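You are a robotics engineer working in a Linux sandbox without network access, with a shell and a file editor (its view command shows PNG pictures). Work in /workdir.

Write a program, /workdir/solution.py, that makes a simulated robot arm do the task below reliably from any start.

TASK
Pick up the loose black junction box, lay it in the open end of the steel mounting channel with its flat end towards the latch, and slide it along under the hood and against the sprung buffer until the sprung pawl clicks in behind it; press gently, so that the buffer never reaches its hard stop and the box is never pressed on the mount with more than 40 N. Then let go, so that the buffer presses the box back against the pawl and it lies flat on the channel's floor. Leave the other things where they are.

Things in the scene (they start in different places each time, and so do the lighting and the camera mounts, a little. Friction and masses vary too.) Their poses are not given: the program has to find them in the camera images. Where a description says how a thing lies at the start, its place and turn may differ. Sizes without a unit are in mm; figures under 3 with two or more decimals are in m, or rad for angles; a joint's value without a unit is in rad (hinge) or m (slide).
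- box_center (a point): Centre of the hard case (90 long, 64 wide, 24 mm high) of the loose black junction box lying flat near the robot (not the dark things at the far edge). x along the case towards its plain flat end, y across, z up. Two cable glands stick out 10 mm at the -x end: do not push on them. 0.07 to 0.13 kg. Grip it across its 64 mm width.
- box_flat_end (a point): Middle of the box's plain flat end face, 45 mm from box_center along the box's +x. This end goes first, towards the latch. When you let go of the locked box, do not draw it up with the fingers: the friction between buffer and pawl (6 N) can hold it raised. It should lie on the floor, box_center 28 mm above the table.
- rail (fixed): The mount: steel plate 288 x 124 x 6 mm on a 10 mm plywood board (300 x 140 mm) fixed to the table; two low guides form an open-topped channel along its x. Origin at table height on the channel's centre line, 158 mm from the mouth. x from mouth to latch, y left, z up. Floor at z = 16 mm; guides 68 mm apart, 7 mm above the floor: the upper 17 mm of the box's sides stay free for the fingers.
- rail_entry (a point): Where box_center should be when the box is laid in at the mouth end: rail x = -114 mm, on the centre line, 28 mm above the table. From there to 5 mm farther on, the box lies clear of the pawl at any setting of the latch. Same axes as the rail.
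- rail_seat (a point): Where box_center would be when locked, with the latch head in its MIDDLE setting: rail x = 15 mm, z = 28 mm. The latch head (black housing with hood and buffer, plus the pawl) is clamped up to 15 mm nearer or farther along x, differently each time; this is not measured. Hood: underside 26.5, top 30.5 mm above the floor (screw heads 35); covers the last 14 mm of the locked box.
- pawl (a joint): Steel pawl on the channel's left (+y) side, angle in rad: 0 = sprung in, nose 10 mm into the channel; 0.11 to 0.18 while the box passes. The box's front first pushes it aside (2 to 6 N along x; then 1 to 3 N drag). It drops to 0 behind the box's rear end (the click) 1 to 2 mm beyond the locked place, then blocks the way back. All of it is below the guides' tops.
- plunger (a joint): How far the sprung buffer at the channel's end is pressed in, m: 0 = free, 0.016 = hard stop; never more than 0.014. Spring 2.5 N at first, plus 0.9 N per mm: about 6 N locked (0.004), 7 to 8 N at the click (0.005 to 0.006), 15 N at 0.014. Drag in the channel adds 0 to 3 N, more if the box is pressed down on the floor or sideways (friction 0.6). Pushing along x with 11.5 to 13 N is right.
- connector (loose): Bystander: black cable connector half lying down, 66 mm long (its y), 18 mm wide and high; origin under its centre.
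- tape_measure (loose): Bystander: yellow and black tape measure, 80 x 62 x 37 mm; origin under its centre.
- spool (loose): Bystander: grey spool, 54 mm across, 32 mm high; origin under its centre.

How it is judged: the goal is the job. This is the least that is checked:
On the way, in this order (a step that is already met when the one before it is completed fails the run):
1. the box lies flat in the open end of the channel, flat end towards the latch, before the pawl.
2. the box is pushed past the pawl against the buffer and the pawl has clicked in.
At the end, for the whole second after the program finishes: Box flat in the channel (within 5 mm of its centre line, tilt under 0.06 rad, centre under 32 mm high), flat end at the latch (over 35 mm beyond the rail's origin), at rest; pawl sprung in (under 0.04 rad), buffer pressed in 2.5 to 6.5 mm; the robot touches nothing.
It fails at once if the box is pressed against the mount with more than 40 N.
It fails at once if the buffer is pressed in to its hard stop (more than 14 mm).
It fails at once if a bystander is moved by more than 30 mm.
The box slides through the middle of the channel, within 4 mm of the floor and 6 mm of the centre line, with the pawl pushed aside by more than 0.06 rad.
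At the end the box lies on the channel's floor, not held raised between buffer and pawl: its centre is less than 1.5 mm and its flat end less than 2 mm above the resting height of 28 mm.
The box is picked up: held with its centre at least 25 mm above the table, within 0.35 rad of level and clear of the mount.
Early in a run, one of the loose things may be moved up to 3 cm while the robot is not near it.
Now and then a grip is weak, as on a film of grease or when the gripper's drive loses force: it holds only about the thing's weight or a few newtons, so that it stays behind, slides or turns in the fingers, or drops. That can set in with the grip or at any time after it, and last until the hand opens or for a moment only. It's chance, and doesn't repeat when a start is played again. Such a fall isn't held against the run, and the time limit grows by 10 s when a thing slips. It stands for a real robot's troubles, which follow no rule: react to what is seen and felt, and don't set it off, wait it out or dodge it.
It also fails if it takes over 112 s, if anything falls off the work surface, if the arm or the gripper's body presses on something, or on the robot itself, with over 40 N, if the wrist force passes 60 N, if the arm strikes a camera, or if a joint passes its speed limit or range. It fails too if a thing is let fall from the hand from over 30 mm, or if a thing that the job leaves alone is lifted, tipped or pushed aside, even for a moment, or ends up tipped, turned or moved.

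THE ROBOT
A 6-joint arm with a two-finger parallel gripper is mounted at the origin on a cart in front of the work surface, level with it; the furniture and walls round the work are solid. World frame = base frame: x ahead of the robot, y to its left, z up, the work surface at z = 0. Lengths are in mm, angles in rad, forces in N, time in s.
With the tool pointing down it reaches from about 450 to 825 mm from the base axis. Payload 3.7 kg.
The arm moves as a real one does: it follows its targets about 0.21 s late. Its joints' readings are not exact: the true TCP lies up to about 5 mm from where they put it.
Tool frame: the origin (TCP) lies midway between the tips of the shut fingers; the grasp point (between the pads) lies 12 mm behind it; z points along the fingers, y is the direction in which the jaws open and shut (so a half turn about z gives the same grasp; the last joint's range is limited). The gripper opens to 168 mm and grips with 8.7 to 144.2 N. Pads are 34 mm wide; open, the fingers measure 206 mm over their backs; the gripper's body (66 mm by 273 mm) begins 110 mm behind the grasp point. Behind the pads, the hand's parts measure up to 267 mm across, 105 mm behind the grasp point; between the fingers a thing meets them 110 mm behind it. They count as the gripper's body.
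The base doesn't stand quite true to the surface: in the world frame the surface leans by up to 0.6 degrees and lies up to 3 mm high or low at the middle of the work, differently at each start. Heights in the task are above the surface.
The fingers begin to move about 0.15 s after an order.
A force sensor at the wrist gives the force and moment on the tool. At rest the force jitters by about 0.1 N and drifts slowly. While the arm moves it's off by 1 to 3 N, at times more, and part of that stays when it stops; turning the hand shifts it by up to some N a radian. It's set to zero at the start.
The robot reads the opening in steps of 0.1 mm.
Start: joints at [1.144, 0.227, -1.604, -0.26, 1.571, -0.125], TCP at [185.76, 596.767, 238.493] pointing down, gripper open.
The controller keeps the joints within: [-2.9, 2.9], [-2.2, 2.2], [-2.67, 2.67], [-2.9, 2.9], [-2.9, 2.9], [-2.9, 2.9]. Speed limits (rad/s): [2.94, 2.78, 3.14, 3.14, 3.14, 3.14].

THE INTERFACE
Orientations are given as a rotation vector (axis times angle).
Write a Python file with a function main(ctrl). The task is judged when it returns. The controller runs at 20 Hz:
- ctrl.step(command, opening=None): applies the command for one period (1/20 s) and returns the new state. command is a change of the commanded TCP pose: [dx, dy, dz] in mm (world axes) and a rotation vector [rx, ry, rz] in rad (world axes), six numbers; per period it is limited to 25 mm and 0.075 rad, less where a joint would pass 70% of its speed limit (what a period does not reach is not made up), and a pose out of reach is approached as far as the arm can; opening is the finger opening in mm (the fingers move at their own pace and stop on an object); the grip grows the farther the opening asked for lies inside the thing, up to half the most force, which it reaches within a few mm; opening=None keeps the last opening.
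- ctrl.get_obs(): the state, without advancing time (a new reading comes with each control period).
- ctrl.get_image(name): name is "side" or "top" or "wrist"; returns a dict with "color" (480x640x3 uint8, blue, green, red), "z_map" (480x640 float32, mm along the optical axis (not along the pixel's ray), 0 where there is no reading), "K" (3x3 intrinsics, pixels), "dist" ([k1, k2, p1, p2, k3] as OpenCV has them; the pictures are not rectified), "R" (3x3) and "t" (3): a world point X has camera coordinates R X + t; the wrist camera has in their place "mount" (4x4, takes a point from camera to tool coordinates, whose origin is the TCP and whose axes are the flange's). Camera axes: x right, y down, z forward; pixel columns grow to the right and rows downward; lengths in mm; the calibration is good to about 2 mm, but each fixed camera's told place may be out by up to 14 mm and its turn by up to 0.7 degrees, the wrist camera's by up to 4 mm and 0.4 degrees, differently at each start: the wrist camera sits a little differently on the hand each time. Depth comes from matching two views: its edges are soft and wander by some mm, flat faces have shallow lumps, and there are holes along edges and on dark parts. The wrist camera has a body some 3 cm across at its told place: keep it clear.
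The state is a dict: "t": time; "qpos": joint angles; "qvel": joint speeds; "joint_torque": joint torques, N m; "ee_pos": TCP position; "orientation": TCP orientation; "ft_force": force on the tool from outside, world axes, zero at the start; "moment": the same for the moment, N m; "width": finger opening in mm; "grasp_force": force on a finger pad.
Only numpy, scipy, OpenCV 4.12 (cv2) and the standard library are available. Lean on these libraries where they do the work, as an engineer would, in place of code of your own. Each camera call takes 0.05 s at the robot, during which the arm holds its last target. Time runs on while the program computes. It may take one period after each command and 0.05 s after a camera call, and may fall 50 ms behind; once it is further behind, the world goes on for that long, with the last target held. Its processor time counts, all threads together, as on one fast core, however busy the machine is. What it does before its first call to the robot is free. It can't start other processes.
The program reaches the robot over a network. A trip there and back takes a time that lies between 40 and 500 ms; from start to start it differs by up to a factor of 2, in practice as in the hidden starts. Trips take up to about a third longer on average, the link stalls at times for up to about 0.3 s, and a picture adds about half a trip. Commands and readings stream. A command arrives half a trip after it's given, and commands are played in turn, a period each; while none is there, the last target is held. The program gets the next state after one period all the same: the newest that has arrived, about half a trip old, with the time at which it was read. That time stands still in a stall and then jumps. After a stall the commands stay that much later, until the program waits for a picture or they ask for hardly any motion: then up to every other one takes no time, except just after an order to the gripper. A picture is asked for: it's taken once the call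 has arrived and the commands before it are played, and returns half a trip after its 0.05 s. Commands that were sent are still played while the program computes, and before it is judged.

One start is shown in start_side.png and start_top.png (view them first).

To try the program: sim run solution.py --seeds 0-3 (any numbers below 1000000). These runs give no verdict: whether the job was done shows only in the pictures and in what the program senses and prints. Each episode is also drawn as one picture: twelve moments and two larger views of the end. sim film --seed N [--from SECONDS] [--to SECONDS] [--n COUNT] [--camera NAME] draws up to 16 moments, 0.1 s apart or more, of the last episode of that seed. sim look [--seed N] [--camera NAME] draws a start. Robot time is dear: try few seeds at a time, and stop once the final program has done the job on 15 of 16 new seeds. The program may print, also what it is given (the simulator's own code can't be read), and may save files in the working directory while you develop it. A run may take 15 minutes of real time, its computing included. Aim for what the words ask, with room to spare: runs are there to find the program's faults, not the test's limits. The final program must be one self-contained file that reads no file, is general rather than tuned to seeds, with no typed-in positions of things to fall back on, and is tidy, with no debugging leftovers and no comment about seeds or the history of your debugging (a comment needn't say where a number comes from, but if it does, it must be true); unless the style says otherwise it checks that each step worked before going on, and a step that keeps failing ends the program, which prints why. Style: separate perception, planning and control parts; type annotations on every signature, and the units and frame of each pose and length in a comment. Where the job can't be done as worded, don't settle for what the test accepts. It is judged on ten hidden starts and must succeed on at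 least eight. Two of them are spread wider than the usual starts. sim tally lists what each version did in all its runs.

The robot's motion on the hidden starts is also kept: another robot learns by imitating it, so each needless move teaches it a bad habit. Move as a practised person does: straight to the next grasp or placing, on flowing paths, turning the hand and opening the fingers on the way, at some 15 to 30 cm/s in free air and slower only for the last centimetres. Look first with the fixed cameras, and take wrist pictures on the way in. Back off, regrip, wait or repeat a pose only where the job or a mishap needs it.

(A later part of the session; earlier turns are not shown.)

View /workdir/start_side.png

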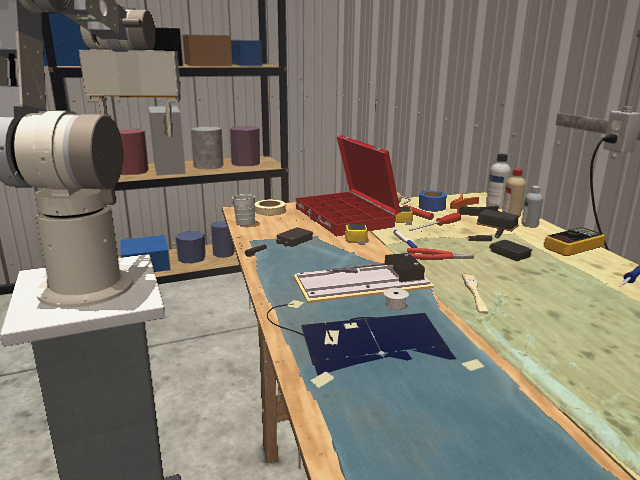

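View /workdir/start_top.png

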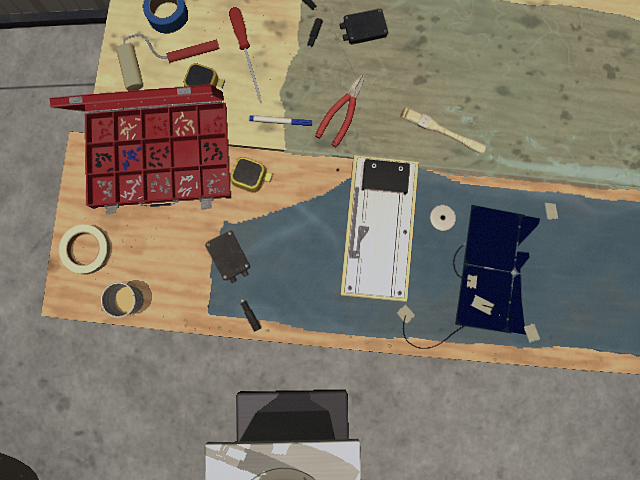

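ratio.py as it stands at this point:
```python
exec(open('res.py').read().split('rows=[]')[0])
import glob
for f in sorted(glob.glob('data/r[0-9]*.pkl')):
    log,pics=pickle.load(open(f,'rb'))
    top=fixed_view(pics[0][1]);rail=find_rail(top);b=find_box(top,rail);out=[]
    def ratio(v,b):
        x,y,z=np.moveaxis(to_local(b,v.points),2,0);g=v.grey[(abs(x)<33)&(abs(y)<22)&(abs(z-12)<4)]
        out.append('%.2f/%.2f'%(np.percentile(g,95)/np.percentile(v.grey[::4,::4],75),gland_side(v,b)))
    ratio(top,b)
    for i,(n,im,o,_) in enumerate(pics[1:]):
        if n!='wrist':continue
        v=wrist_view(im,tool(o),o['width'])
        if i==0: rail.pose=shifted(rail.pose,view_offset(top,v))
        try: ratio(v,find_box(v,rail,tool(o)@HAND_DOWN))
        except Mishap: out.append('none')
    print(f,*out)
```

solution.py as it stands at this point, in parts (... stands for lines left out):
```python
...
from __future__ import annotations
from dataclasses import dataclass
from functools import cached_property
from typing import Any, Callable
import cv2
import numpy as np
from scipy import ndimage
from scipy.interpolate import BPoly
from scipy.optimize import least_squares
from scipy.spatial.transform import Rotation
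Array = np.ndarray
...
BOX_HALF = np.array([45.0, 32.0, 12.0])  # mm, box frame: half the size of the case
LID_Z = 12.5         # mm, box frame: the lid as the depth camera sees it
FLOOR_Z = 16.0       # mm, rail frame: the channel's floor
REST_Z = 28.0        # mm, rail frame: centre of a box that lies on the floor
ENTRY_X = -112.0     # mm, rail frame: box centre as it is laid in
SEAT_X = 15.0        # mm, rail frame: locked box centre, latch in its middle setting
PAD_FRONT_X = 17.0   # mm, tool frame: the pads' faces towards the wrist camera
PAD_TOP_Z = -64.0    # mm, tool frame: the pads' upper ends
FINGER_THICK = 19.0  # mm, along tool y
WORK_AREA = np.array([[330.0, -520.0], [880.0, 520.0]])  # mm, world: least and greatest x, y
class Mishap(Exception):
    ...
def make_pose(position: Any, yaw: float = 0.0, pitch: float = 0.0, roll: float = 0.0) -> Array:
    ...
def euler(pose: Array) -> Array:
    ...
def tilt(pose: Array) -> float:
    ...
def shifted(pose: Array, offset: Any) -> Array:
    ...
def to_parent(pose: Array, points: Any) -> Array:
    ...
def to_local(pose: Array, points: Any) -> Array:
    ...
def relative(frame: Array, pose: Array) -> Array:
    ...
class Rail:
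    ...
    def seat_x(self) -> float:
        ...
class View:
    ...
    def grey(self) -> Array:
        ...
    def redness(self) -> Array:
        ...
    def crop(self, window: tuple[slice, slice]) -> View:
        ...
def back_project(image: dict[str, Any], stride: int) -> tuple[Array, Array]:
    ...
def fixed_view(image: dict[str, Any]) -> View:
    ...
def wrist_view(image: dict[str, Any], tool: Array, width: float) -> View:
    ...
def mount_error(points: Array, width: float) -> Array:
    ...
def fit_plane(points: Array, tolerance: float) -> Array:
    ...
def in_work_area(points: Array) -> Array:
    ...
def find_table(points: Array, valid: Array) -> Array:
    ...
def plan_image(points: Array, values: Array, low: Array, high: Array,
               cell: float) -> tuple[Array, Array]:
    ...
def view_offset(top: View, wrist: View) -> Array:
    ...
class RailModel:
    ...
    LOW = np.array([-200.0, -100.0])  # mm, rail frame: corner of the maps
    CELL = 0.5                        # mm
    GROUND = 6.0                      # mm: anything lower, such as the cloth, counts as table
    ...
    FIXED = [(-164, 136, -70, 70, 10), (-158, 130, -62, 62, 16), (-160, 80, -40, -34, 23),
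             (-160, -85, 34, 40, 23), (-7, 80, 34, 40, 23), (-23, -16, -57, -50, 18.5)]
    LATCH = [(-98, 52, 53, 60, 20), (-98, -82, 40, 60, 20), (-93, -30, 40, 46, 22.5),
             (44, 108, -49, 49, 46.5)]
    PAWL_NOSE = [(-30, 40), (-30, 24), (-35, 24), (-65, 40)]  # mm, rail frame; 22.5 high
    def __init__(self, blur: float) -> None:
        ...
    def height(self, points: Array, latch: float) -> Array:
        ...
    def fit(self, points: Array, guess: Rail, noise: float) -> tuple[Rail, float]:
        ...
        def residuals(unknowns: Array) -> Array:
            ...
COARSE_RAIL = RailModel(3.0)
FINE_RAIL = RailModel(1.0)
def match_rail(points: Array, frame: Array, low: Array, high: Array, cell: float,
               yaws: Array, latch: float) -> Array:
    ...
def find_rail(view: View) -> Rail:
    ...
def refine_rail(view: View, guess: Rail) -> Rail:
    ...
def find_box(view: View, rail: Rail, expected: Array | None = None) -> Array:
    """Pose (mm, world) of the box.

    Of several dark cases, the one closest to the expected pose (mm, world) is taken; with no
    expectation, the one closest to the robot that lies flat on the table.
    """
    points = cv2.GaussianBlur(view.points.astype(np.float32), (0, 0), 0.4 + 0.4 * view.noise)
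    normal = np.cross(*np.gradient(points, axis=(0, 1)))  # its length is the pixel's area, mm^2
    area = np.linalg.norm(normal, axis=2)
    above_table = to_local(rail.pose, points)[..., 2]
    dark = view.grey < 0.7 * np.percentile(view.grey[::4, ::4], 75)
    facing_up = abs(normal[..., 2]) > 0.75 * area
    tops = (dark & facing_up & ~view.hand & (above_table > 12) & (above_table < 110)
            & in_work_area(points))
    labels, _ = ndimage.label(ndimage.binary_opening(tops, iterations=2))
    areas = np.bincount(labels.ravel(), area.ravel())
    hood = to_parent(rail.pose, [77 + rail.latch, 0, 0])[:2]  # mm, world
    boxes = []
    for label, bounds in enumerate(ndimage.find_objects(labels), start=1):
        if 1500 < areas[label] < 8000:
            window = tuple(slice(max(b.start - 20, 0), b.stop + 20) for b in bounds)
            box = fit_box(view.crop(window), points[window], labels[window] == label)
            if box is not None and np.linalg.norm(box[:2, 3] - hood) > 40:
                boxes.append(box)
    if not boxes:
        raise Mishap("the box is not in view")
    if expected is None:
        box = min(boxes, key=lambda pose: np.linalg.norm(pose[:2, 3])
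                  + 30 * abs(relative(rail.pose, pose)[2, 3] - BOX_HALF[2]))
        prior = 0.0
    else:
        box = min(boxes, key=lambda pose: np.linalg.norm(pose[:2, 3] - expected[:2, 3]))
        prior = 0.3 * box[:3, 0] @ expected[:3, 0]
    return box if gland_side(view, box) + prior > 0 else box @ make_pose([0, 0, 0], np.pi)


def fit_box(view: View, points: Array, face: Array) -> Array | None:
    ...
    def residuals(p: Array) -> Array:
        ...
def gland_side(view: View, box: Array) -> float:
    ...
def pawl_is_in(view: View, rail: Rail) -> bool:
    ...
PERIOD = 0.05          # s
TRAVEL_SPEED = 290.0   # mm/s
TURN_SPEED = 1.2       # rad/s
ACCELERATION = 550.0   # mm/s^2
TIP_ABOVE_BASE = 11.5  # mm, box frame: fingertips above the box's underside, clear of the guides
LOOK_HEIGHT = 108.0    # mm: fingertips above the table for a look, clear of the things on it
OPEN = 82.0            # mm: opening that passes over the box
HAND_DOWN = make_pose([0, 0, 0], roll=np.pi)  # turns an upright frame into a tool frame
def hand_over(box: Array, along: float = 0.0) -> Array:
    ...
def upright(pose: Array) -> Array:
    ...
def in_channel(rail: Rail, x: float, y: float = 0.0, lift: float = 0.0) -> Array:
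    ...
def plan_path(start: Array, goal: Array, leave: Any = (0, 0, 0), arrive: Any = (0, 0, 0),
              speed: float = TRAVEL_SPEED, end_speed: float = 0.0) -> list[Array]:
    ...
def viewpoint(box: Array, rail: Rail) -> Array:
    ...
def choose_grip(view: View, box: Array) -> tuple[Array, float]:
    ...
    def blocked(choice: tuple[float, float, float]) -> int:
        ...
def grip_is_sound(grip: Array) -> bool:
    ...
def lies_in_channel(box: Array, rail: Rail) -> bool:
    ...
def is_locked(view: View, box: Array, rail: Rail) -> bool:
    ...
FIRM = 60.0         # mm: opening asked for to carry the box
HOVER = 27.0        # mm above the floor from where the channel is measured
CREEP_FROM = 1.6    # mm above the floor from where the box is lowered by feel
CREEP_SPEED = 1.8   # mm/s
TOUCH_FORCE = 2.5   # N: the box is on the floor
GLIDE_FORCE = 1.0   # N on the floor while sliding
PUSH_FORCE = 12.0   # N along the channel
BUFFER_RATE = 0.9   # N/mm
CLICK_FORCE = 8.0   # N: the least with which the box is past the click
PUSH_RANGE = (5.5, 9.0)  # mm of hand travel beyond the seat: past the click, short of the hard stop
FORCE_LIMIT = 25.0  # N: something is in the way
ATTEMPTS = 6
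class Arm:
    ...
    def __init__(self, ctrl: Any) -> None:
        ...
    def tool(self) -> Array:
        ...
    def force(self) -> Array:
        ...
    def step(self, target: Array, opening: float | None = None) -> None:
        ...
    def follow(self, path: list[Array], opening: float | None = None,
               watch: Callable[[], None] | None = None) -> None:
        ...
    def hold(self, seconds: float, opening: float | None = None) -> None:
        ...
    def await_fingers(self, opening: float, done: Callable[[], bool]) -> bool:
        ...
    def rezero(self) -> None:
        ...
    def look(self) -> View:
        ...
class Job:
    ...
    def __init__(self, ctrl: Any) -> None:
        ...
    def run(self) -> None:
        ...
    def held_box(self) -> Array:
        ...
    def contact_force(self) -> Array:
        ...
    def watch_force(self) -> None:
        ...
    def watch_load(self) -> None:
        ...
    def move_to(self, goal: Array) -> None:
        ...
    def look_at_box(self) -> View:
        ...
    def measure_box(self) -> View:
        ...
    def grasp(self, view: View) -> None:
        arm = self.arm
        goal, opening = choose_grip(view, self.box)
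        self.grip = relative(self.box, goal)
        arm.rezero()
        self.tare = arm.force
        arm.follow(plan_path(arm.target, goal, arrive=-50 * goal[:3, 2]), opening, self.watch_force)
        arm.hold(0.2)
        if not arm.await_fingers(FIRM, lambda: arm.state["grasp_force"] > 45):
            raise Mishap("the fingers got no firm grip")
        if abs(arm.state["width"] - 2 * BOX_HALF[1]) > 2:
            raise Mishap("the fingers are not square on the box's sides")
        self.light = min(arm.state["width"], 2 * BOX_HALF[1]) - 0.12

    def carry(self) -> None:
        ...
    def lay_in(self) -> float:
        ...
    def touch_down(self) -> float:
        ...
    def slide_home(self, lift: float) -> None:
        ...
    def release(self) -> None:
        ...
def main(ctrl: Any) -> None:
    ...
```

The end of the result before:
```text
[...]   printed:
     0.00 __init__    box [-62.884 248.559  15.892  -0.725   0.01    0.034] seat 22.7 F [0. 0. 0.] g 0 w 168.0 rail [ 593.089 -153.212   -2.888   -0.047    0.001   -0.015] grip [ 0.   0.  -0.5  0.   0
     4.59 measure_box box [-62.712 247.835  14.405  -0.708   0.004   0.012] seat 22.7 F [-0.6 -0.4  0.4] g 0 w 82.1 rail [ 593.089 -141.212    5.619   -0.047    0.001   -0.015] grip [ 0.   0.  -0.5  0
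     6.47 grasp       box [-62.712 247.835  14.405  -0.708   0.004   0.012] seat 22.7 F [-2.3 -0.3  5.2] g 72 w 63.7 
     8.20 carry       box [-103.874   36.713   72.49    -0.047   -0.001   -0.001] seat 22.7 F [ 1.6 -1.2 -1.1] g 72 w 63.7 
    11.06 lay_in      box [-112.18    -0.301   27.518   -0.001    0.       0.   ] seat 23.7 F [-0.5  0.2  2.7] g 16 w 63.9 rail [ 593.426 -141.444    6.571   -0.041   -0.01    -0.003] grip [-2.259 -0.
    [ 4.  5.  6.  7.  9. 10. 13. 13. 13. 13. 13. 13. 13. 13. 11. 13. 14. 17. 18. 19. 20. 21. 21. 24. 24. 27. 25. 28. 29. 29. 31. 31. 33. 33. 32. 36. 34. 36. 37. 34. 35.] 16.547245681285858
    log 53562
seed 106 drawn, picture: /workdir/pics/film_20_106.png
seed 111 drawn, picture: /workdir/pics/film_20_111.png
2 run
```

```bash
cd /workdir; sed -i 's/2 \* BOX_HALF\[1\]) - 0.12/2 * BOX_HALF[1]) - 0.03  # about 14 N of grip/; s/view.grey < 0.7 \*/view.grey < 0.85 */' solution.py; python3 ratio.py | grep -c none; awk 'length>110' solution.py; cat solution.py
```

```text
0
"""Lay the junction box in the mounting channel and slide it home until the pawl locks it.

Lengths are in mm, angles in rad, forces in N and times in s. A pose is a 4x4 matrix that takes
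points from a thing's own frame to the world frame, unless its comment names another frame.
  box frame:  origin at the centre of the case, x towards the flat end, z up
  rail frame: origin at table height on the channel's centre line, x towards the latch, z up
  tool frame: origin at the TCP, z along the fingers, y along the jaws' travel
"""
from __future__ import annotations

from dataclasses import dataclass
from functools import cached_property
from typing import Any, Callable

import cv2
import numpy as np
from scipy import ndimage
from scipy.interpolate import BPoly
from scipy.optimize import least_squares
from scipy.spatial.transform import Rotation

Array = np.ndarray

# ---------------------------------------------------------------------------------------------
# Geometry
# ---------------------------------------------------------------------------------------------

BOX_HALF = np.array([45.0, 32.0, 12.0])  # mm, box frame: half the size of the case
LID_Z = 12.5         # mm, box frame: the lid as the depth camera sees it
FLOOR_Z = 16.0       # mm, rail frame: the channel's floor
REST_Z = 28.0        # mm, rail frame: centre of a box that lies on the floor
ENTRY_X = -112.0     # mm, rail frame: box centre as it is laid in
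SEAT_X = 15.0        # mm, rail frame: locked box centre, latch in its middle setting
PAD_FRONT_X = 17.0   # mm, tool frame: the pads' faces towards the wrist camera
PAD_TOP_Z = -64.0    # mm, tool frame: the pads' upper ends
FINGER_THICK = 19.0  # mm, along tool y
WORK_AREA = np.array([[330.0, -520.0], [880.0, 520.0]])  # mm, world: least and greatest x, y


class Mishap(Exception):
    """A step did not work; the message says why."""


def make_pose(position: Any, yaw: float = 0.0, pitch: float = 0.0, roll: float = 0.0) -> Array:
    """Pose from a position (mm) and z-y-x Euler angles (rad), both in the parent frame."""
    pose = np.eye(4)
    pose[:3, :3] = Rotation.from_euler("ZYX", [yaw, pitch, roll]).as_matrix()
    pose[:3, 3] = position
    return pose


def euler(pose: Array) -> Array:
    """Yaw, pitch and roll (rad) of a pose in its parent frame."""
    return Rotation.from_matrix(pose[:3, :3]).as_euler("ZYX")


def tilt(pose: Array) -> float:
    """Angle (rad) between the z axes of a pose and of its parent frame."""
    return float(np.arccos(np.clip(pose[2, 2], -1.0, 1.0)))


def shifted(pose: Array, offset: Any) -> Array:
    """The pose moved by an offset (mm) given in its parent frame."""
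    return make_pose(offset) @ pose


def to_parent(pose: Array, points: Any) -> Array:
    """Points (mm) in the pose's own frame, expressed in its parent frame."""
    return np.asarray(points) @ pose[:3, :3].T + pose[:3, 3]


def to_local(pose: Array, points: Any) -> Array:
    """Points (mm) in the pose's parent frame, expressed in its own frame."""
    return (np.asarray(points) - pose[:3, 3]) @ pose[:3, :3]


def relative(frame: Array, pose: Array) -> Array:
    """The pose expressed in another frame; both are given in the same parent frame."""
    return np.linalg.inv(frame) @ pose


@dataclass
class Rail:
    pose: Array   # rail frame in the world, mm
    latch: float  # mm along rail x: the latch head's distance from its middle setting
    measured: bool = False  # seen from close by

    @property
    def seat_x(self) -> float:
        """Centre of the locked box: mm, rail frame."""
        return SEAT_X + self.latch


# ---------------------------------------------------------------------------------------------
# Perception
# ---------------------------------------------------------------------------------------------

@dataclass
class View:
    """A picture with a world point for every pixel."""
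    colour: Array  # blue, green, red
    points: Array  # mm, world; where there is no depth, that of the nearest pixel is used
    valid: Array   # True where depth was read
    hand: Array    # True where the picture shows the gripper
    eye: Array     # mm, world: the camera's centre
    noise: float   # mm: scatter of the depth

    @cached_property
    def grey(self) -> Array:
        return np.maximum.reduce(cv2.split(self.colour))

    @cached_property
    def redness(self) -> Array:
        """Red against blue, which shadows hardly change."""
        blue, _, red = cv2.split(self.colour.astype(np.float32))
        return (red - blue) / (red + blue + 20)

    def crop(self, window: tuple[slice, slice]) -> View:
        return View(self.colour[window], self.points[window], self.valid[window], self.hand[window],
                    self.eye, self.noise)


def back_project(image: dict[str, Any], stride: int) -> tuple[Array, Array]:
    """Points (mm, camera frame) of every stride-th pixel, and where the depth was read."""
    depth = image["z_map"][::stride, ::stride]
    valid = depth > 0
    nearest = ndimage.distance_transform_edt(~valid, return_distances=False, return_indices=True)
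    depth = depth[tuple(nearest)]
    intrinsics = np.diag([1 / stride, 1 / stride, 1.0]) @ image["K"]
    u, v = cv2.initInverseRectificationMap(intrinsics, image["dist"], None, np.eye(3),
                                           depth.shape[::-1], cv2.CV_32FC1)
    return np.dstack([u * depth, v * depth, depth]), valid


def fixed_view(image: dict[str, Any]) -> View:
    """View of a fixed camera, its height corrected so that the table lies at z = 0."""
    points, valid = back_project(image, 1)
    camera = np.eye(4)  # camera frame in the world, mm
    camera[:3, :3], camera[:3, 3] = image["R"].T, -image["R"].T @ image["t"]
    points = to_parent(camera, points)
    error = find_table(points, valid)[:3, 3] * (0, 0, 1)  # mm, world
    return View(image["color"], points - error, valid, np.zeros_like(valid), camera[:3, 3] - error, 2.5)


def wrist_view(image: dict[str, Any], tool: Array, width: float) -> View:
    """View of the wrist camera, given the tool's pose (mm, world) and the opening (mm)."""
    points, valid = back_project(image, 2)
    points = to_parent(image["mount"], points)  # mm, tool frame
    error = mount_error(points[valid], width)
    points -= error
    x, y, z = np.moveaxis(points, 2, 0)
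    fingers = (z < 1) & (abs(x) < PAD_FRONT_X + 3) & (abs(y) > width / 2 - 0.5)
    return View(image["color"][::2, ::2], to_parent(tool, points), valid,
                fingers | (z < -45), to_parent(tool, image["mount"][:3, 3] - error), 0.8)


def mount_error(points: Array, width: float) -> Array:
    """How far (mm, tool frame) the finger pads appear from where they really are.

    points: mm, tool frame by the told mount; width: the opening, mm.
    """
    x, y, z = points[(points[:, 2] < -25) & (points[:, 2] > -75) & (abs(points[:, 0]) < 25)].T
    error = np.zeros(3)
    for reach in (6.0, 2.5):
        depth = abs(y - error[1]) - width / 2  # mm into a pad from its gripping face
        in_pad, below_top = abs(depth - 4.5) < 2.5, z < PAD_TOP_Z + error[2] + reach
        faces = (abs(depth) < reach) & ~below_top & (abs(x - error[0]) < 9)
        left, right = y[faces & (y > 0)], y[faces & (y < 0)]
        if min(len(left), len(right)) < 20:
            raise Mishap("the wrist camera does not see the fingers")
        error[1] = (np.median(left) + np.median(right)) / 2
        front = x[in_pad & ~below_top & (x > PAD_FRONT_X + error[0] - reach)]
        top = z[in_pad & below_top & (abs(x - error[0]) < 9)]
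        if min(len(front), len(top)) >= 20:
            error[0], error[2] = np.median(front) - PAD_FRONT_X, np.median(top) - PAD_TOP_Z
    return error


def fit_plane(points: Array, tolerance: float) -> Array:
    """Frame (mm) whose xy plane fits the points (mm), ignoring those beyond about the tolerance."""
    centre = np.median(points, axis=0)
    design = np.c_[points[:, :2] - centre[:2], np.ones(len(points))]
    weight = np.ones(len(points))
    for _ in range(6):
        weighted = design.T * weight
        plane = np.linalg.solve(weighted @ design, weighted @ points[:, 2])
        weight = 1 / (1 + ((design @ plane - points[:, 2]) / tolerance) ** 2) ** 2
    pitch = -np.arctan(plane[0])
    return make_pose([*centre[:2], plane[2]], 0.0, pitch, np.arctan(plane[1] * np.cos(pitch)))


def in_work_area(points: Array) -> Array:
    """Which points (mm, world) lie over the part of the table that the arm reaches."""
    return ((points[..., :2] > WORK_AREA[0]) & (points[..., :2] < WORK_AREA[1])).all(axis=-1)


def find_table(points: Array, valid: Array) -> Array:
    """Frame (mm, world) whose xy plane is the table, from a picture's points (mm, world)."""
    points = points[::4, ::4][valid[::4, ::4]]
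    return fit_plane(points[in_work_area(points) & (abs(points[:, 2]) < 30)], 4.0)


def plan_image(points: Array, values: Array, low: Array, high: Array,
               cell: float) -> tuple[Array, Array]:
    """Mean value per cell (mm) seen from above, rows along x, and which cells hold a point.

    points, and the corners low and high: mm, in the same frame.
    """
    shape = np.round((high - low) / cell).astype(int)
    index = np.floor((points[:, :2] - low) / cell).astype(int)
    inside = ((index >= 0) & (index < shape)).all(axis=1)
    flat = np.ravel_multi_index(index[inside].T, shape)
    count = np.bincount(flat, minlength=shape.prod()).reshape(shape)
    total = np.bincount(flat, values[inside], shape.prod()).reshape(shape)
    return (total / np.maximum(count, 1)).astype(np.float32), (count > 0).astype(np.float32)


def view_offset(top: View, wrist: View) -> Array:
    """How far (mm, world) the wrist camera sees the table and its markings from where the top one does."""
    cell, half, margin = 3.0, 150.0, 45.0  # mm
    clear = wrist.valid & ~wrist.hand & (abs(wrist.points[..., 2]) < 15)
    near, far = wrist.points[clear], top.points.reshape(-1, 3)
    centre = np.median(near[:, :2], axis=0)
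    low, high = centre - half, centre + half
    patch, seen = plan_image(near, wrist.redness[clear], low, high, cell)
    field, _ = plan_image(far, top.redness.ravel(), low - margin, high + margin, cell)
    score = np.nan_to_num(cv2.matchTemplate(field, patch, cv2.TM_CCOEFF_NORMED, mask=seen))
    best = np.array(np.unravel_index(score.argmax(), score.shape))
    shift = margin - best * cell if score.max() > 0.5 else np.zeros(2)
    rise = (plan_image(near, near[:, 2], low, high, cell)[0]
            - plan_image(far, far[:, 2], low - shift, high - shift, cell)[0])
    return np.r_[shift, np.median(rise[seen > 0])]


class RailModel:
    """Height of the mount above the table, blurred as a camera's depth is."""
    LOW = np.array([-200.0, -100.0])  # mm, rail frame: corner of the maps
    CELL = 0.5                        # mm
    GROUND = 6.0                      # mm: anything lower, such as the cloth, counts as table
    # Blocks as (x from, x to, y from, y to, top): mm, rail frame, latch in its middle setting.
    FIXED = [(-164, 136, -70, 70, 10), (-158, 130, -62, 62, 16), (-160, 80, -40, -34, 23),
             (-160, -85, 34, 40, 23), (-7, 80, 34, 40, 23), (-23, -16, -57, -50, 18.5)]
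    LATCH = [(-98, 52, 53, 60, 20), (-98, -82, 40, 60, 20), (-93, -30, 40, 46, 22.5),
             (44, 108, -49, 49, 46.5)]
    PAWL_NOSE = [(-30, 40), (-30, 24), (-35, 24), (-65, 40)]  # mm, rail frame; 22.5 high

    def __init__(self, blur: float) -> None:
        """blur: mm."""
        x, y = np.mgrid[self.LOW[0]:-self.LOW[0]:self.CELL, self.LOW[1]:-self.LOW[1]:self.CELL]
        self.layers = []
        for blocks, base in ((self.FIXED, self.GROUND), (self.LATCH, FLOOR_Z)):
            layer = np.full(x.shape, base, np.float32)
            for x0, x1, y0, y1, top in blocks:
                cover = (np.clip(np.minimum(x - x0, x1 - x) / self.CELL + 0.5, 0, 1)
                         * np.clip(np.minimum(y - y0, y1 - y) / self.CELL + 0.5, 0, 1))
                layer += cover * (top - layer)
            self.layers.append(layer)
        nose = (np.array(self.PAWL_NOSE) - self.LOW) / self.CELL
        cv2.fillConvexPoly(self.layers[1], nose[:, ::-1].astype(np.int32), 22.5)
        self.layers = [cv2.GaussianBlur(layer, (0, 0), blur / self.CELL) for layer in self.layers]

    def height(self, points: Array, latch: float) -> Array:
        """Height (mm) at the x and y of points (mm, rail frame) for a latch setting (mm)."""
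        fixed, head = (ndimage.map_coordinates(layer, ((points[:, :2] - self.LOW - (dx, 0)) / self.CELL).T,
                                               output=float, order=1, mode="nearest")
                       for layer, dx in zip(self.layers, (0.0, latch)))
        return np.minimum(fixed + head - FLOOR_Z, np.maximum(head, 23.0))

    def fit(self, points: Array, guess: Rail, noise: float) -> tuple[Rail, float]:
        """The rail that best fits points (mm, world), and the share of points that agree with it.

        noise: of the heights, mm. Of a rail already measured, only the height and lean are fitted.
        """
        local = to_local(guess.pose, points)
        local = local[(abs(local[:, 0] + 14) < 160) & (abs(local[:, 1]) < 80)]
        if len(local) < 500:
            raise Mishap("the mount is not in view")
        local = local[::len(local) // 9000 + 1]
        # Rows turn the unknowns into x, y, z (mm), yaw, pitch, roll (rad) and latch (mm).
        free = np.diag([1, 1, 1, 0.01, 0.01, 0.01, 1])[[2, 4, 5] if guess.measured else slice(None)]

        def residuals(unknowns: Array) -> Array:
            p = unknowns @ free
            moved = to_local(make_pose(p[:3], *p[3:6]), local)
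            return np.maximum(moved[:, 2], self.GROUND) - self.height(moved, guess.latch + p[6])

        found = least_squares(residuals, np.zeros(len(free)), loss="soft_l1", f_scale=noise,
                              ftol=1e-4, max_nfev=15)
        change = found.x @ free
        return (Rail(guess.pose @ make_pose(change[:3], *change[3:6]), guess.latch + change[6]),
                float(np.mean(abs(found.fun) < 2.5 * noise)))


COARSE_RAIL = RailModel(3.0)
FINE_RAIL = RailModel(1.0)


def match_rail(points: Array, frame: Array, low: Array, high: Array, cell: float,
               yaws: Array, latch: float) -> Array:
    """Rail pose (mm, world) whose height map best matches points (mm, world).

    The search runs in `frame`, whose xy plane is the table: over the yaws (rad) and over the places,
    a cell (mm) apart, that keep the mount between the corners low and high (mm).
    """
    local = to_local(frame, points)
    heights, seen = plan_image(local, np.clip(local[:, 2], RailModel.GROUND, 55), low, high, cell)
    half = round(180 / cell)
    grid = np.c_[np.mgrid[-half:half + 1, -half:half + 1].reshape(2, -1).T * cell,
                 np.zeros((2 * half + 1) ** 2)]
    best_cost, best = np.inf, frame
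    for yaw in yaws:
        at = to_local(make_pose([0, 0, 0], yaw), grid)
< truncated lines 314-497 >
.../ count
    positions = np.transpose([np.interp(progress * times[-1], times, axis) for axis in curve.T])
    turned = np.minimum(progress / 0.8, 1.0)
    turned = turned ** 2 * (3 - 2 * turned)
    return [make_pose(position, *(angles + share * turn)) @ HAND_DOWN
            for position, share in zip(positions, turned)]


def viewpoint(box: Array, rail: Rail) -> Array:
    """Tool pose for a look at a box (both mm, world); near the latch it also shows the pawl."""
    x, y, _ = to_local(rail.pose, box[:3, 3])
    pose = hand_over(upright(box), -45.0 if abs(y) < 10 and x > rail.seat_x - 40 else -5.0)
    pose[2, 3] = rail.pose[2, 3] + LOOK_HEIGHT
    return pose


def choose_grip(view: View, box: Array) -> tuple[Array, float]:
    """Tool pose (mm, world) and opening (mm) that keep the fingers off the box's neighbours."""
    clear_of_hand = ~ndimage.binary_dilation(view.hand, iterations=4)
    x, y, z = to_local(box, view.points[view.valid & clear_of_hand]).T
    beside = (abs(y) > BOX_HALF[1] + 4) & (abs(y) < 70) & (abs(x) < 45)
    x, y, above_tips = x[beside], y[beside], z[beside] + BOX_HALF[2] - TIP_ABOVE_BASE

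    def blocked(choice: tuple[float, float, float]) -> int:
        along, higher, opening = choice
        return np.count_nonzero((abs(x - along) < PAD_FRONT_X + 3) & (above_tips > higher - 2)
                                & (abs(y) < opening / 2 + FINGER_THICK + 2)) // 15

    along, higher, opening = min(((along, higher, opening) for higher in (0.0, 3.5, 7.0)
                                  for opening in (OPEN, 72.0) for along in (-2.0, -12.0, -21.0)),
                                 key=blocked)
    return hand_over(box @ make_pose([0, 0, higher]), along), opening


def grip_is_sound(grip: Array) -> bool:
    """Whether a tool pose (mm, box frame) keeps the fingers off guides and hood and can push the box."""
    along, _, tips = grip[:3, 3] + (0, 0, BOX_HALF[2])
    return -25 < along < 2.5 and 9 < tips < 17 and tilt(grip @ HAND_DOWN) < 0.08


def lies_in_channel(box: Array, rail: Rail) -> bool:
    """Whether a box (mm, world) is between the guides, flat end towards the latch."""
    local = relative(rail.pose, box)
    x, y, z = local[:3, 3]
    leeway = 5.0 if x > rail.seat_x - 15 else 2.0  # mm; the buffer can hold the box raised
    return (ENTRY_X - 8 < x < rail.seat_x + 15 and abs(y) < 4 and z < REST_Z + leeway
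            and abs(euler(local)[0]) < 0.1)


def is_locked(view: View, box: Array, rail: Rail) -> bool:
    """Whether a box (mm, world) lies on the floor at its seat with the pawl behind it."""
    local = relative(rail.pose, box)
    centre, flat_end = to_parent(local, [[0, 0, 0], [BOX_HALF[0], 0, 0]])  # mm, rail frame
    return (lies_in_channel(box, rail) and abs(centre[0] - rail.seat_x) < 6 and pawl_is_in(view, rail)
            and centre[2] < REST_Z + 1.1 and flat_end[2] < REST_Z + 1.6)


# ---------------------------------------------------------------------------------------------
# Control
# ---------------------------------------------------------------------------------------------

FIRM = 60.0         # mm: opening asked for to carry the box
HOVER = 27.0        # mm above the floor from where the channel is measured
CREEP_FROM = 1.6    # mm above the floor from where the box is lowered by feel
CREEP_SPEED = 1.8   # mm/s
TOUCH_FORCE = 2.5   # N: the box is on the floor
GLIDE_FORCE = 1.0   # N on the floor while sliding
PUSH_FORCE = 12.0   # N along the channel
BUFFER_RATE = 0.9   # N/mm
CLICK_FORCE = 8.0   # N: the least with which the box is past the click
PUSH_RANGE = (5.5, 9.0)  # mm of hand travel beyond the seat: past the click, short of the hard stop
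FORCE_LIMIT = 25.0  # N: something is in the way
ATTEMPTS = 6


class Arm:
    """Streams tool poses to the controller and keeps its latest readings."""

    def __init__(self, ctrl: Any) -> None:
        self.ctrl = ctrl
        self.state = ctrl.get_obs()
        self.target = self.tool  # mm, world: the commanded tool pose

    @property
    def tool(self) -> Array:
        """The tool's pose as read: mm, world."""
        pose = make_pose(self.state["ee_pos"])
        pose[:3, :3] = Rotation.from_rotvec(self.state["orientation"]).as_matrix()
        return pose

    @property
    def force(self) -> Array:
        """Force on the tool: N, world."""
        return np.asarray(self.state["ft_force"])

    def step(self, target: Array, opening: float | None = None) -> None:
        """Command a tool pose (mm, world) and an opening (mm) for one period."""
        turn = Rotation.from_matrix(target[:3, :3] @ self.target[:3, :3].T).as_rotvec()
        self.state = self.ctrl.step(np.r_[target[:3, 3] - self.target[:3, 3], turn], opening)
        self.target = target

    def follow(self, path: list[Array], opening: float | None = None,
               watch: Callable[[], None] | None = None) -> None:
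        """Run through tool poses (mm, world), calling `watch` after each; opening in mm."""
        for target in path:
            self.step(target, opening)
            if watch:
                watch()

    def hold(self, seconds: float, opening: float | None = None) -> None:
        self.follow([self.target] * round(seconds / PERIOD), opening)

    def await_fingers(self, opening: float, done: Callable[[], bool]) -> bool:
        """Order an opening (mm) and stand until `done`; False if that takes too long."""
        for _ in range(round(2.0 / PERIOD)):
            self.step(self.target, opening)
            if done():
                return True
        return False

    def rezero(self) -> None:
        """With the arm at rest in free air, take the pose it reads as the one commanded."""
        self.state = self.ctrl.get_obs()
        self.target = self.tool

    def look(self) -> View:
        """Take a wrist picture once the arm has settled, as a picture is older than the readings."""
        self.hold(0.3)
        image = self.ctrl.get_image("wrist")
        self.state = self.ctrl.get_obs()
        return wrist_view(image, self.tool, self.state["width"])


class Job:
    """The steps of the task. Each checks its result and raises Mishap if it did not work."""

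    def __init__(self, ctrl: Any) -> None:
        self.arm = Arm(ctrl)
        self.home = self.arm.target  # mm, world: a tool pose out of the top camera's way
        self.top: View | None = fixed_view(ctrl.get_image("top"))  # until the wrist has seen the table
        self.rail = find_rail(self.top)
        self.box = find_box(self.top, self.rail)  # mm, world: where the box is believed to be
        self.grip = hand_over(np.eye(4))  # mm, box frame: the tool's pose on the held box
        self.light = FIRM  # mm: opening at which the box slips in the fingers before it is pressed hard
        self.tare = np.zeros(3)  # N, world: the force reading without contact

    def run(self) -> None:
        """Work until the box is seen locked, starting again from a look at the box after a mishap."""
        pushed = False
        for attempt in range(ATTEMPTS + 1):
            view = self.look_at_box()
            if pushed and is_locked(view, self.box, self.rail):
                print("The box is locked and lies on the floor.")
                return
            if attempt == ATTEMPTS:
                break
            try:
                self.grasp(view)
                if lies_in_channel(self.box, self.rail):
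                    self.slide_home(relative(self.box, self.held_box())[2, 3])
                else:
                    self.carry()
                    self.slide_home(self.lay_in() + 0.15)
                pushed = True
            except Mishap as mishap:
                pushed = False
                print(f"Attempt {attempt + 1}: {mishap}.")
            self.release()
        raise Mishap(f"the box is not locked after {ATTEMPTS} attempts")

    def held_box(self) -> Array:
        """Pose of the box by the arm's readings: mm, world."""
        return self.arm.tool @ np.linalg.inv(self.grip)

    def contact_force(self) -> Array:
        """Force on the box: N, rail axes."""
        return (self.arm.force - self.tare) @ self.rail.pose[:3, :3]

    def watch_force(self) -> None:
        if np.linalg.norm(self.arm.force - self.tare) > FORCE_LIMIT:
            self.arm.follow(plan_path(self.arm.target, self.arm.tool))
            raise Mishap("the hand met an obstacle")

    def watch_load(self) -> None:
        """Keep track of the carried box."""
        if self.arm.state["width"] < 2 * BOX_HALF[1] - 2:
            raise Mishap("the box slipped out of the fingers")
        self.box = self.held_box()
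        self.watch_force()

    def move_to(self, goal: Array) -> None:
        """Move the open hand to a pose (mm, world), keeping high over the table on the way."""
        start = self.arm.target
        rise = np.clip(goal[2, 3] - start[2, 3], 0, 70)  # mm
        dive = np.clip(start[2, 3] - goal[2, 3], 0, 60)  # mm
        self.arm.follow(plan_path(start, goal, [0, 0, rise], [0, 0, dive]), OPEN)

    def look_at_box(self) -> View:
        """Measure the box, and the mount if the box is on it, from above."""
        self.move_to(viewpoint(self.box, self.rail))
        try:
            return self.measure_box()
        except Mishap as mishap:
            print(f"Looking again with the top camera: {mishap}.")
        self.move_to(self.home)
        self.arm.hold(0.3)
        self.box = find_box(fixed_view(self.arm.ctrl.get_image("top")), self.rail, self.box)
        self.move_to(viewpoint(self.box, self.rail))
        return self.measure_box()

    def measure_box(self) -> View:
        view = self.arm.look()
        if self.top is not None:
            self.rail.pose = shifted(self.rail.pose, view_offset(self.top, view))
            self.top = None
        self.box = find_box(view, self.rail, self.box)
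        x, y, z = to_local(self.rail.pose, self.box[:3, 3])
        if abs(y) < 20 and x > -150 and z > FLOOR_Z:
            self.rail = refine_rail(view, self.rail)
        return view

    def grasp(self, view: View) -> None:
        arm = self.arm
        goal, opening = choose_grip(view, self.box)
        self.grip = relative(self.box, goal)
        arm.rezero()
        self.tare = arm.force
        arm.follow(plan_path(arm.target, goal, arrive=-50 * goal[:3, 2]), opening, self.watch_force)
        arm.hold(0.2)
        if not arm.await_fingers(FIRM, lambda: arm.state["grasp_force"] > 45):
            raise Mishap("the fingers got no firm grip")
        if abs(arm.state["width"] - 2 * BOX_HALF[1]) > 2:
            raise Mishap("the fingers are not square on the box's sides")
        self.light = min(arm.state["width"], 2 * BOX_HALF[1]) - 0.03  # about 14 N of grip

    def carry(self) -> None:
        """Lift the box and bring it over the channel's open end."""
        goal = in_channel(self.rail, ENTRY_X, lift=HOVER) @ self.grip
        self.arm.follow(plan_path(self.arm.target, goal, [0, 0, 80], [0, 0, 30]), FIRM, self.watch_load)

    def lay_in(self) -> float:
        """Lower the box between the guides; returns its lift (mm) at which it touched the floor."""
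        arm = self.arm
        view, tool = arm.look(), arm.tool
        self.box = self.held_box()
        try:
            self.box = find_box(view, self.rail, self.box)
            sound = grip_is_sound(relative(self.box, tool))
        except Mishap:
            sound = False
        self.rail = refine_rail(view, self.rail)
        if not sound:
            self.box[:3, :3] = (tool @ HAND_DOWN)[:3, :3]  # the floor will turn it level with the hand
        self.grip = relative(self.box, tool)
        arm.rezero()
        self.tare = arm.force
        self.watch_load()
        arm.follow(plan_path(arm.target, in_channel(self.rail, ENTRY_X, lift=CREEP_FROM) @ self.grip,
                             arrive=[0, 0, 20], speed=120.0 if sound else 25.0),
                   self.light, self.watch_load)
        if not sound:
            arm.hold(0.3)
            raise Mishap("the box has shifted in the fingers")
        return self.touch_down()

    def touch_down(self) -> float:
        """Lower the box until it is felt on the floor; returns its lift (mm) there."""
        for lift in np.arange(CREEP_FROM, -4.0, -CREEP_SPEED * PERIOD):
            self.arm.step(in_channel(self.rail, ENTRY_X, lift=lift) @ self.grip)
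            self.watch_load()
            read = relative(self.rail.pose, self.box)[2, 3] - REST_Z
            up = self.contact_force()[2]
            if read < CREEP_FROM + 0.5 and up > TOUCH_FORCE:
                return read
            if up > 3 * TOUCH_FORCE:
                raise Mishap("the box touched down too early")
        raise Mishap("the box was not felt on the floor")

    def slide_home(self, lift: float) -> None:
        """Slide the box along the floor, `lift` mm above the floor as seen, and press it on the buffer."""
        arm, rail = self.arm, self.rail
        x = relative(rail.pose, arm.target @ np.linalg.inv(self.grip))[0, 3]  # mm, rail frame
        y, speed = 0.0, 0.0  # mm, rail frame; mm/s
        least, most = rail.seat_x + np.array(PUSH_RANGE)
        waited, slack = 0.0, 0.0  # s at the end of the push; s without force on the pads
        while waited < 1.0:
            back, side, up = self.contact_force() * (-1, 1, 1)
            read_x = relative(rail.pose, self.box)[0, 3]
            if back > PUSH_FORCE - 0.5 and x >= least and read_x > rail.seat_x + 2.5:
                return
            # The readings are late, so the end of the push is predicted from the buffer's spring rate.
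            end = np.clip(read_x + 1.0 + (PUSH_FORCE - back) / BUFFER_RATE, least, most)
            waited += PERIOD * (x >= end)
            to_hood = max(rail.seat_x - 17 - x, 0.0)  # mm
            pace = np.sqrt(20.0 ** 2 + 400 * to_hood) if x < rail.seat_x else 9.0  # mm/s
            speed = min(speed + 300 * PERIOD, 110.0, pace)
            x = max(x, min(x + speed * PERIOD, end))
            y += 0.02 * (side - np.clip(side, -4, 4))  # give way to the guides
            lift += 0.003 * (up - GLIDE_FORCE) + 0.006 * max(up - 4, 0)  # stay lightly on the floor
            arm.step(in_channel(rail, x, y, lift) @ self.grip, self.light)
            self.watch_load()
            slack = slack + PERIOD if arm.state["grasp_force"] < 4 else 0.0
            if slack > 0.25:
                raise Mishap("the fingers have lost their hold on the box")
        if -self.contact_force()[0] < CLICK_FORCE:
            raise Mishap("the buffer was not felt")

    def release(self) -> None:
        """Open the fingers, standing still so that they do not draw the box up."""
        if not self.arm.await_fingers(OPEN, lambda: self.arm.state["width"] > 2 * BOX_HALF[1] + 2):
            raise Mishap("the fingers do not open")


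def main(ctrl: Any) -> None:
    try:
        Job(ctrl).run()
    except Mishap as mishap:
        print(f"Stopped: {mishap}.")
```

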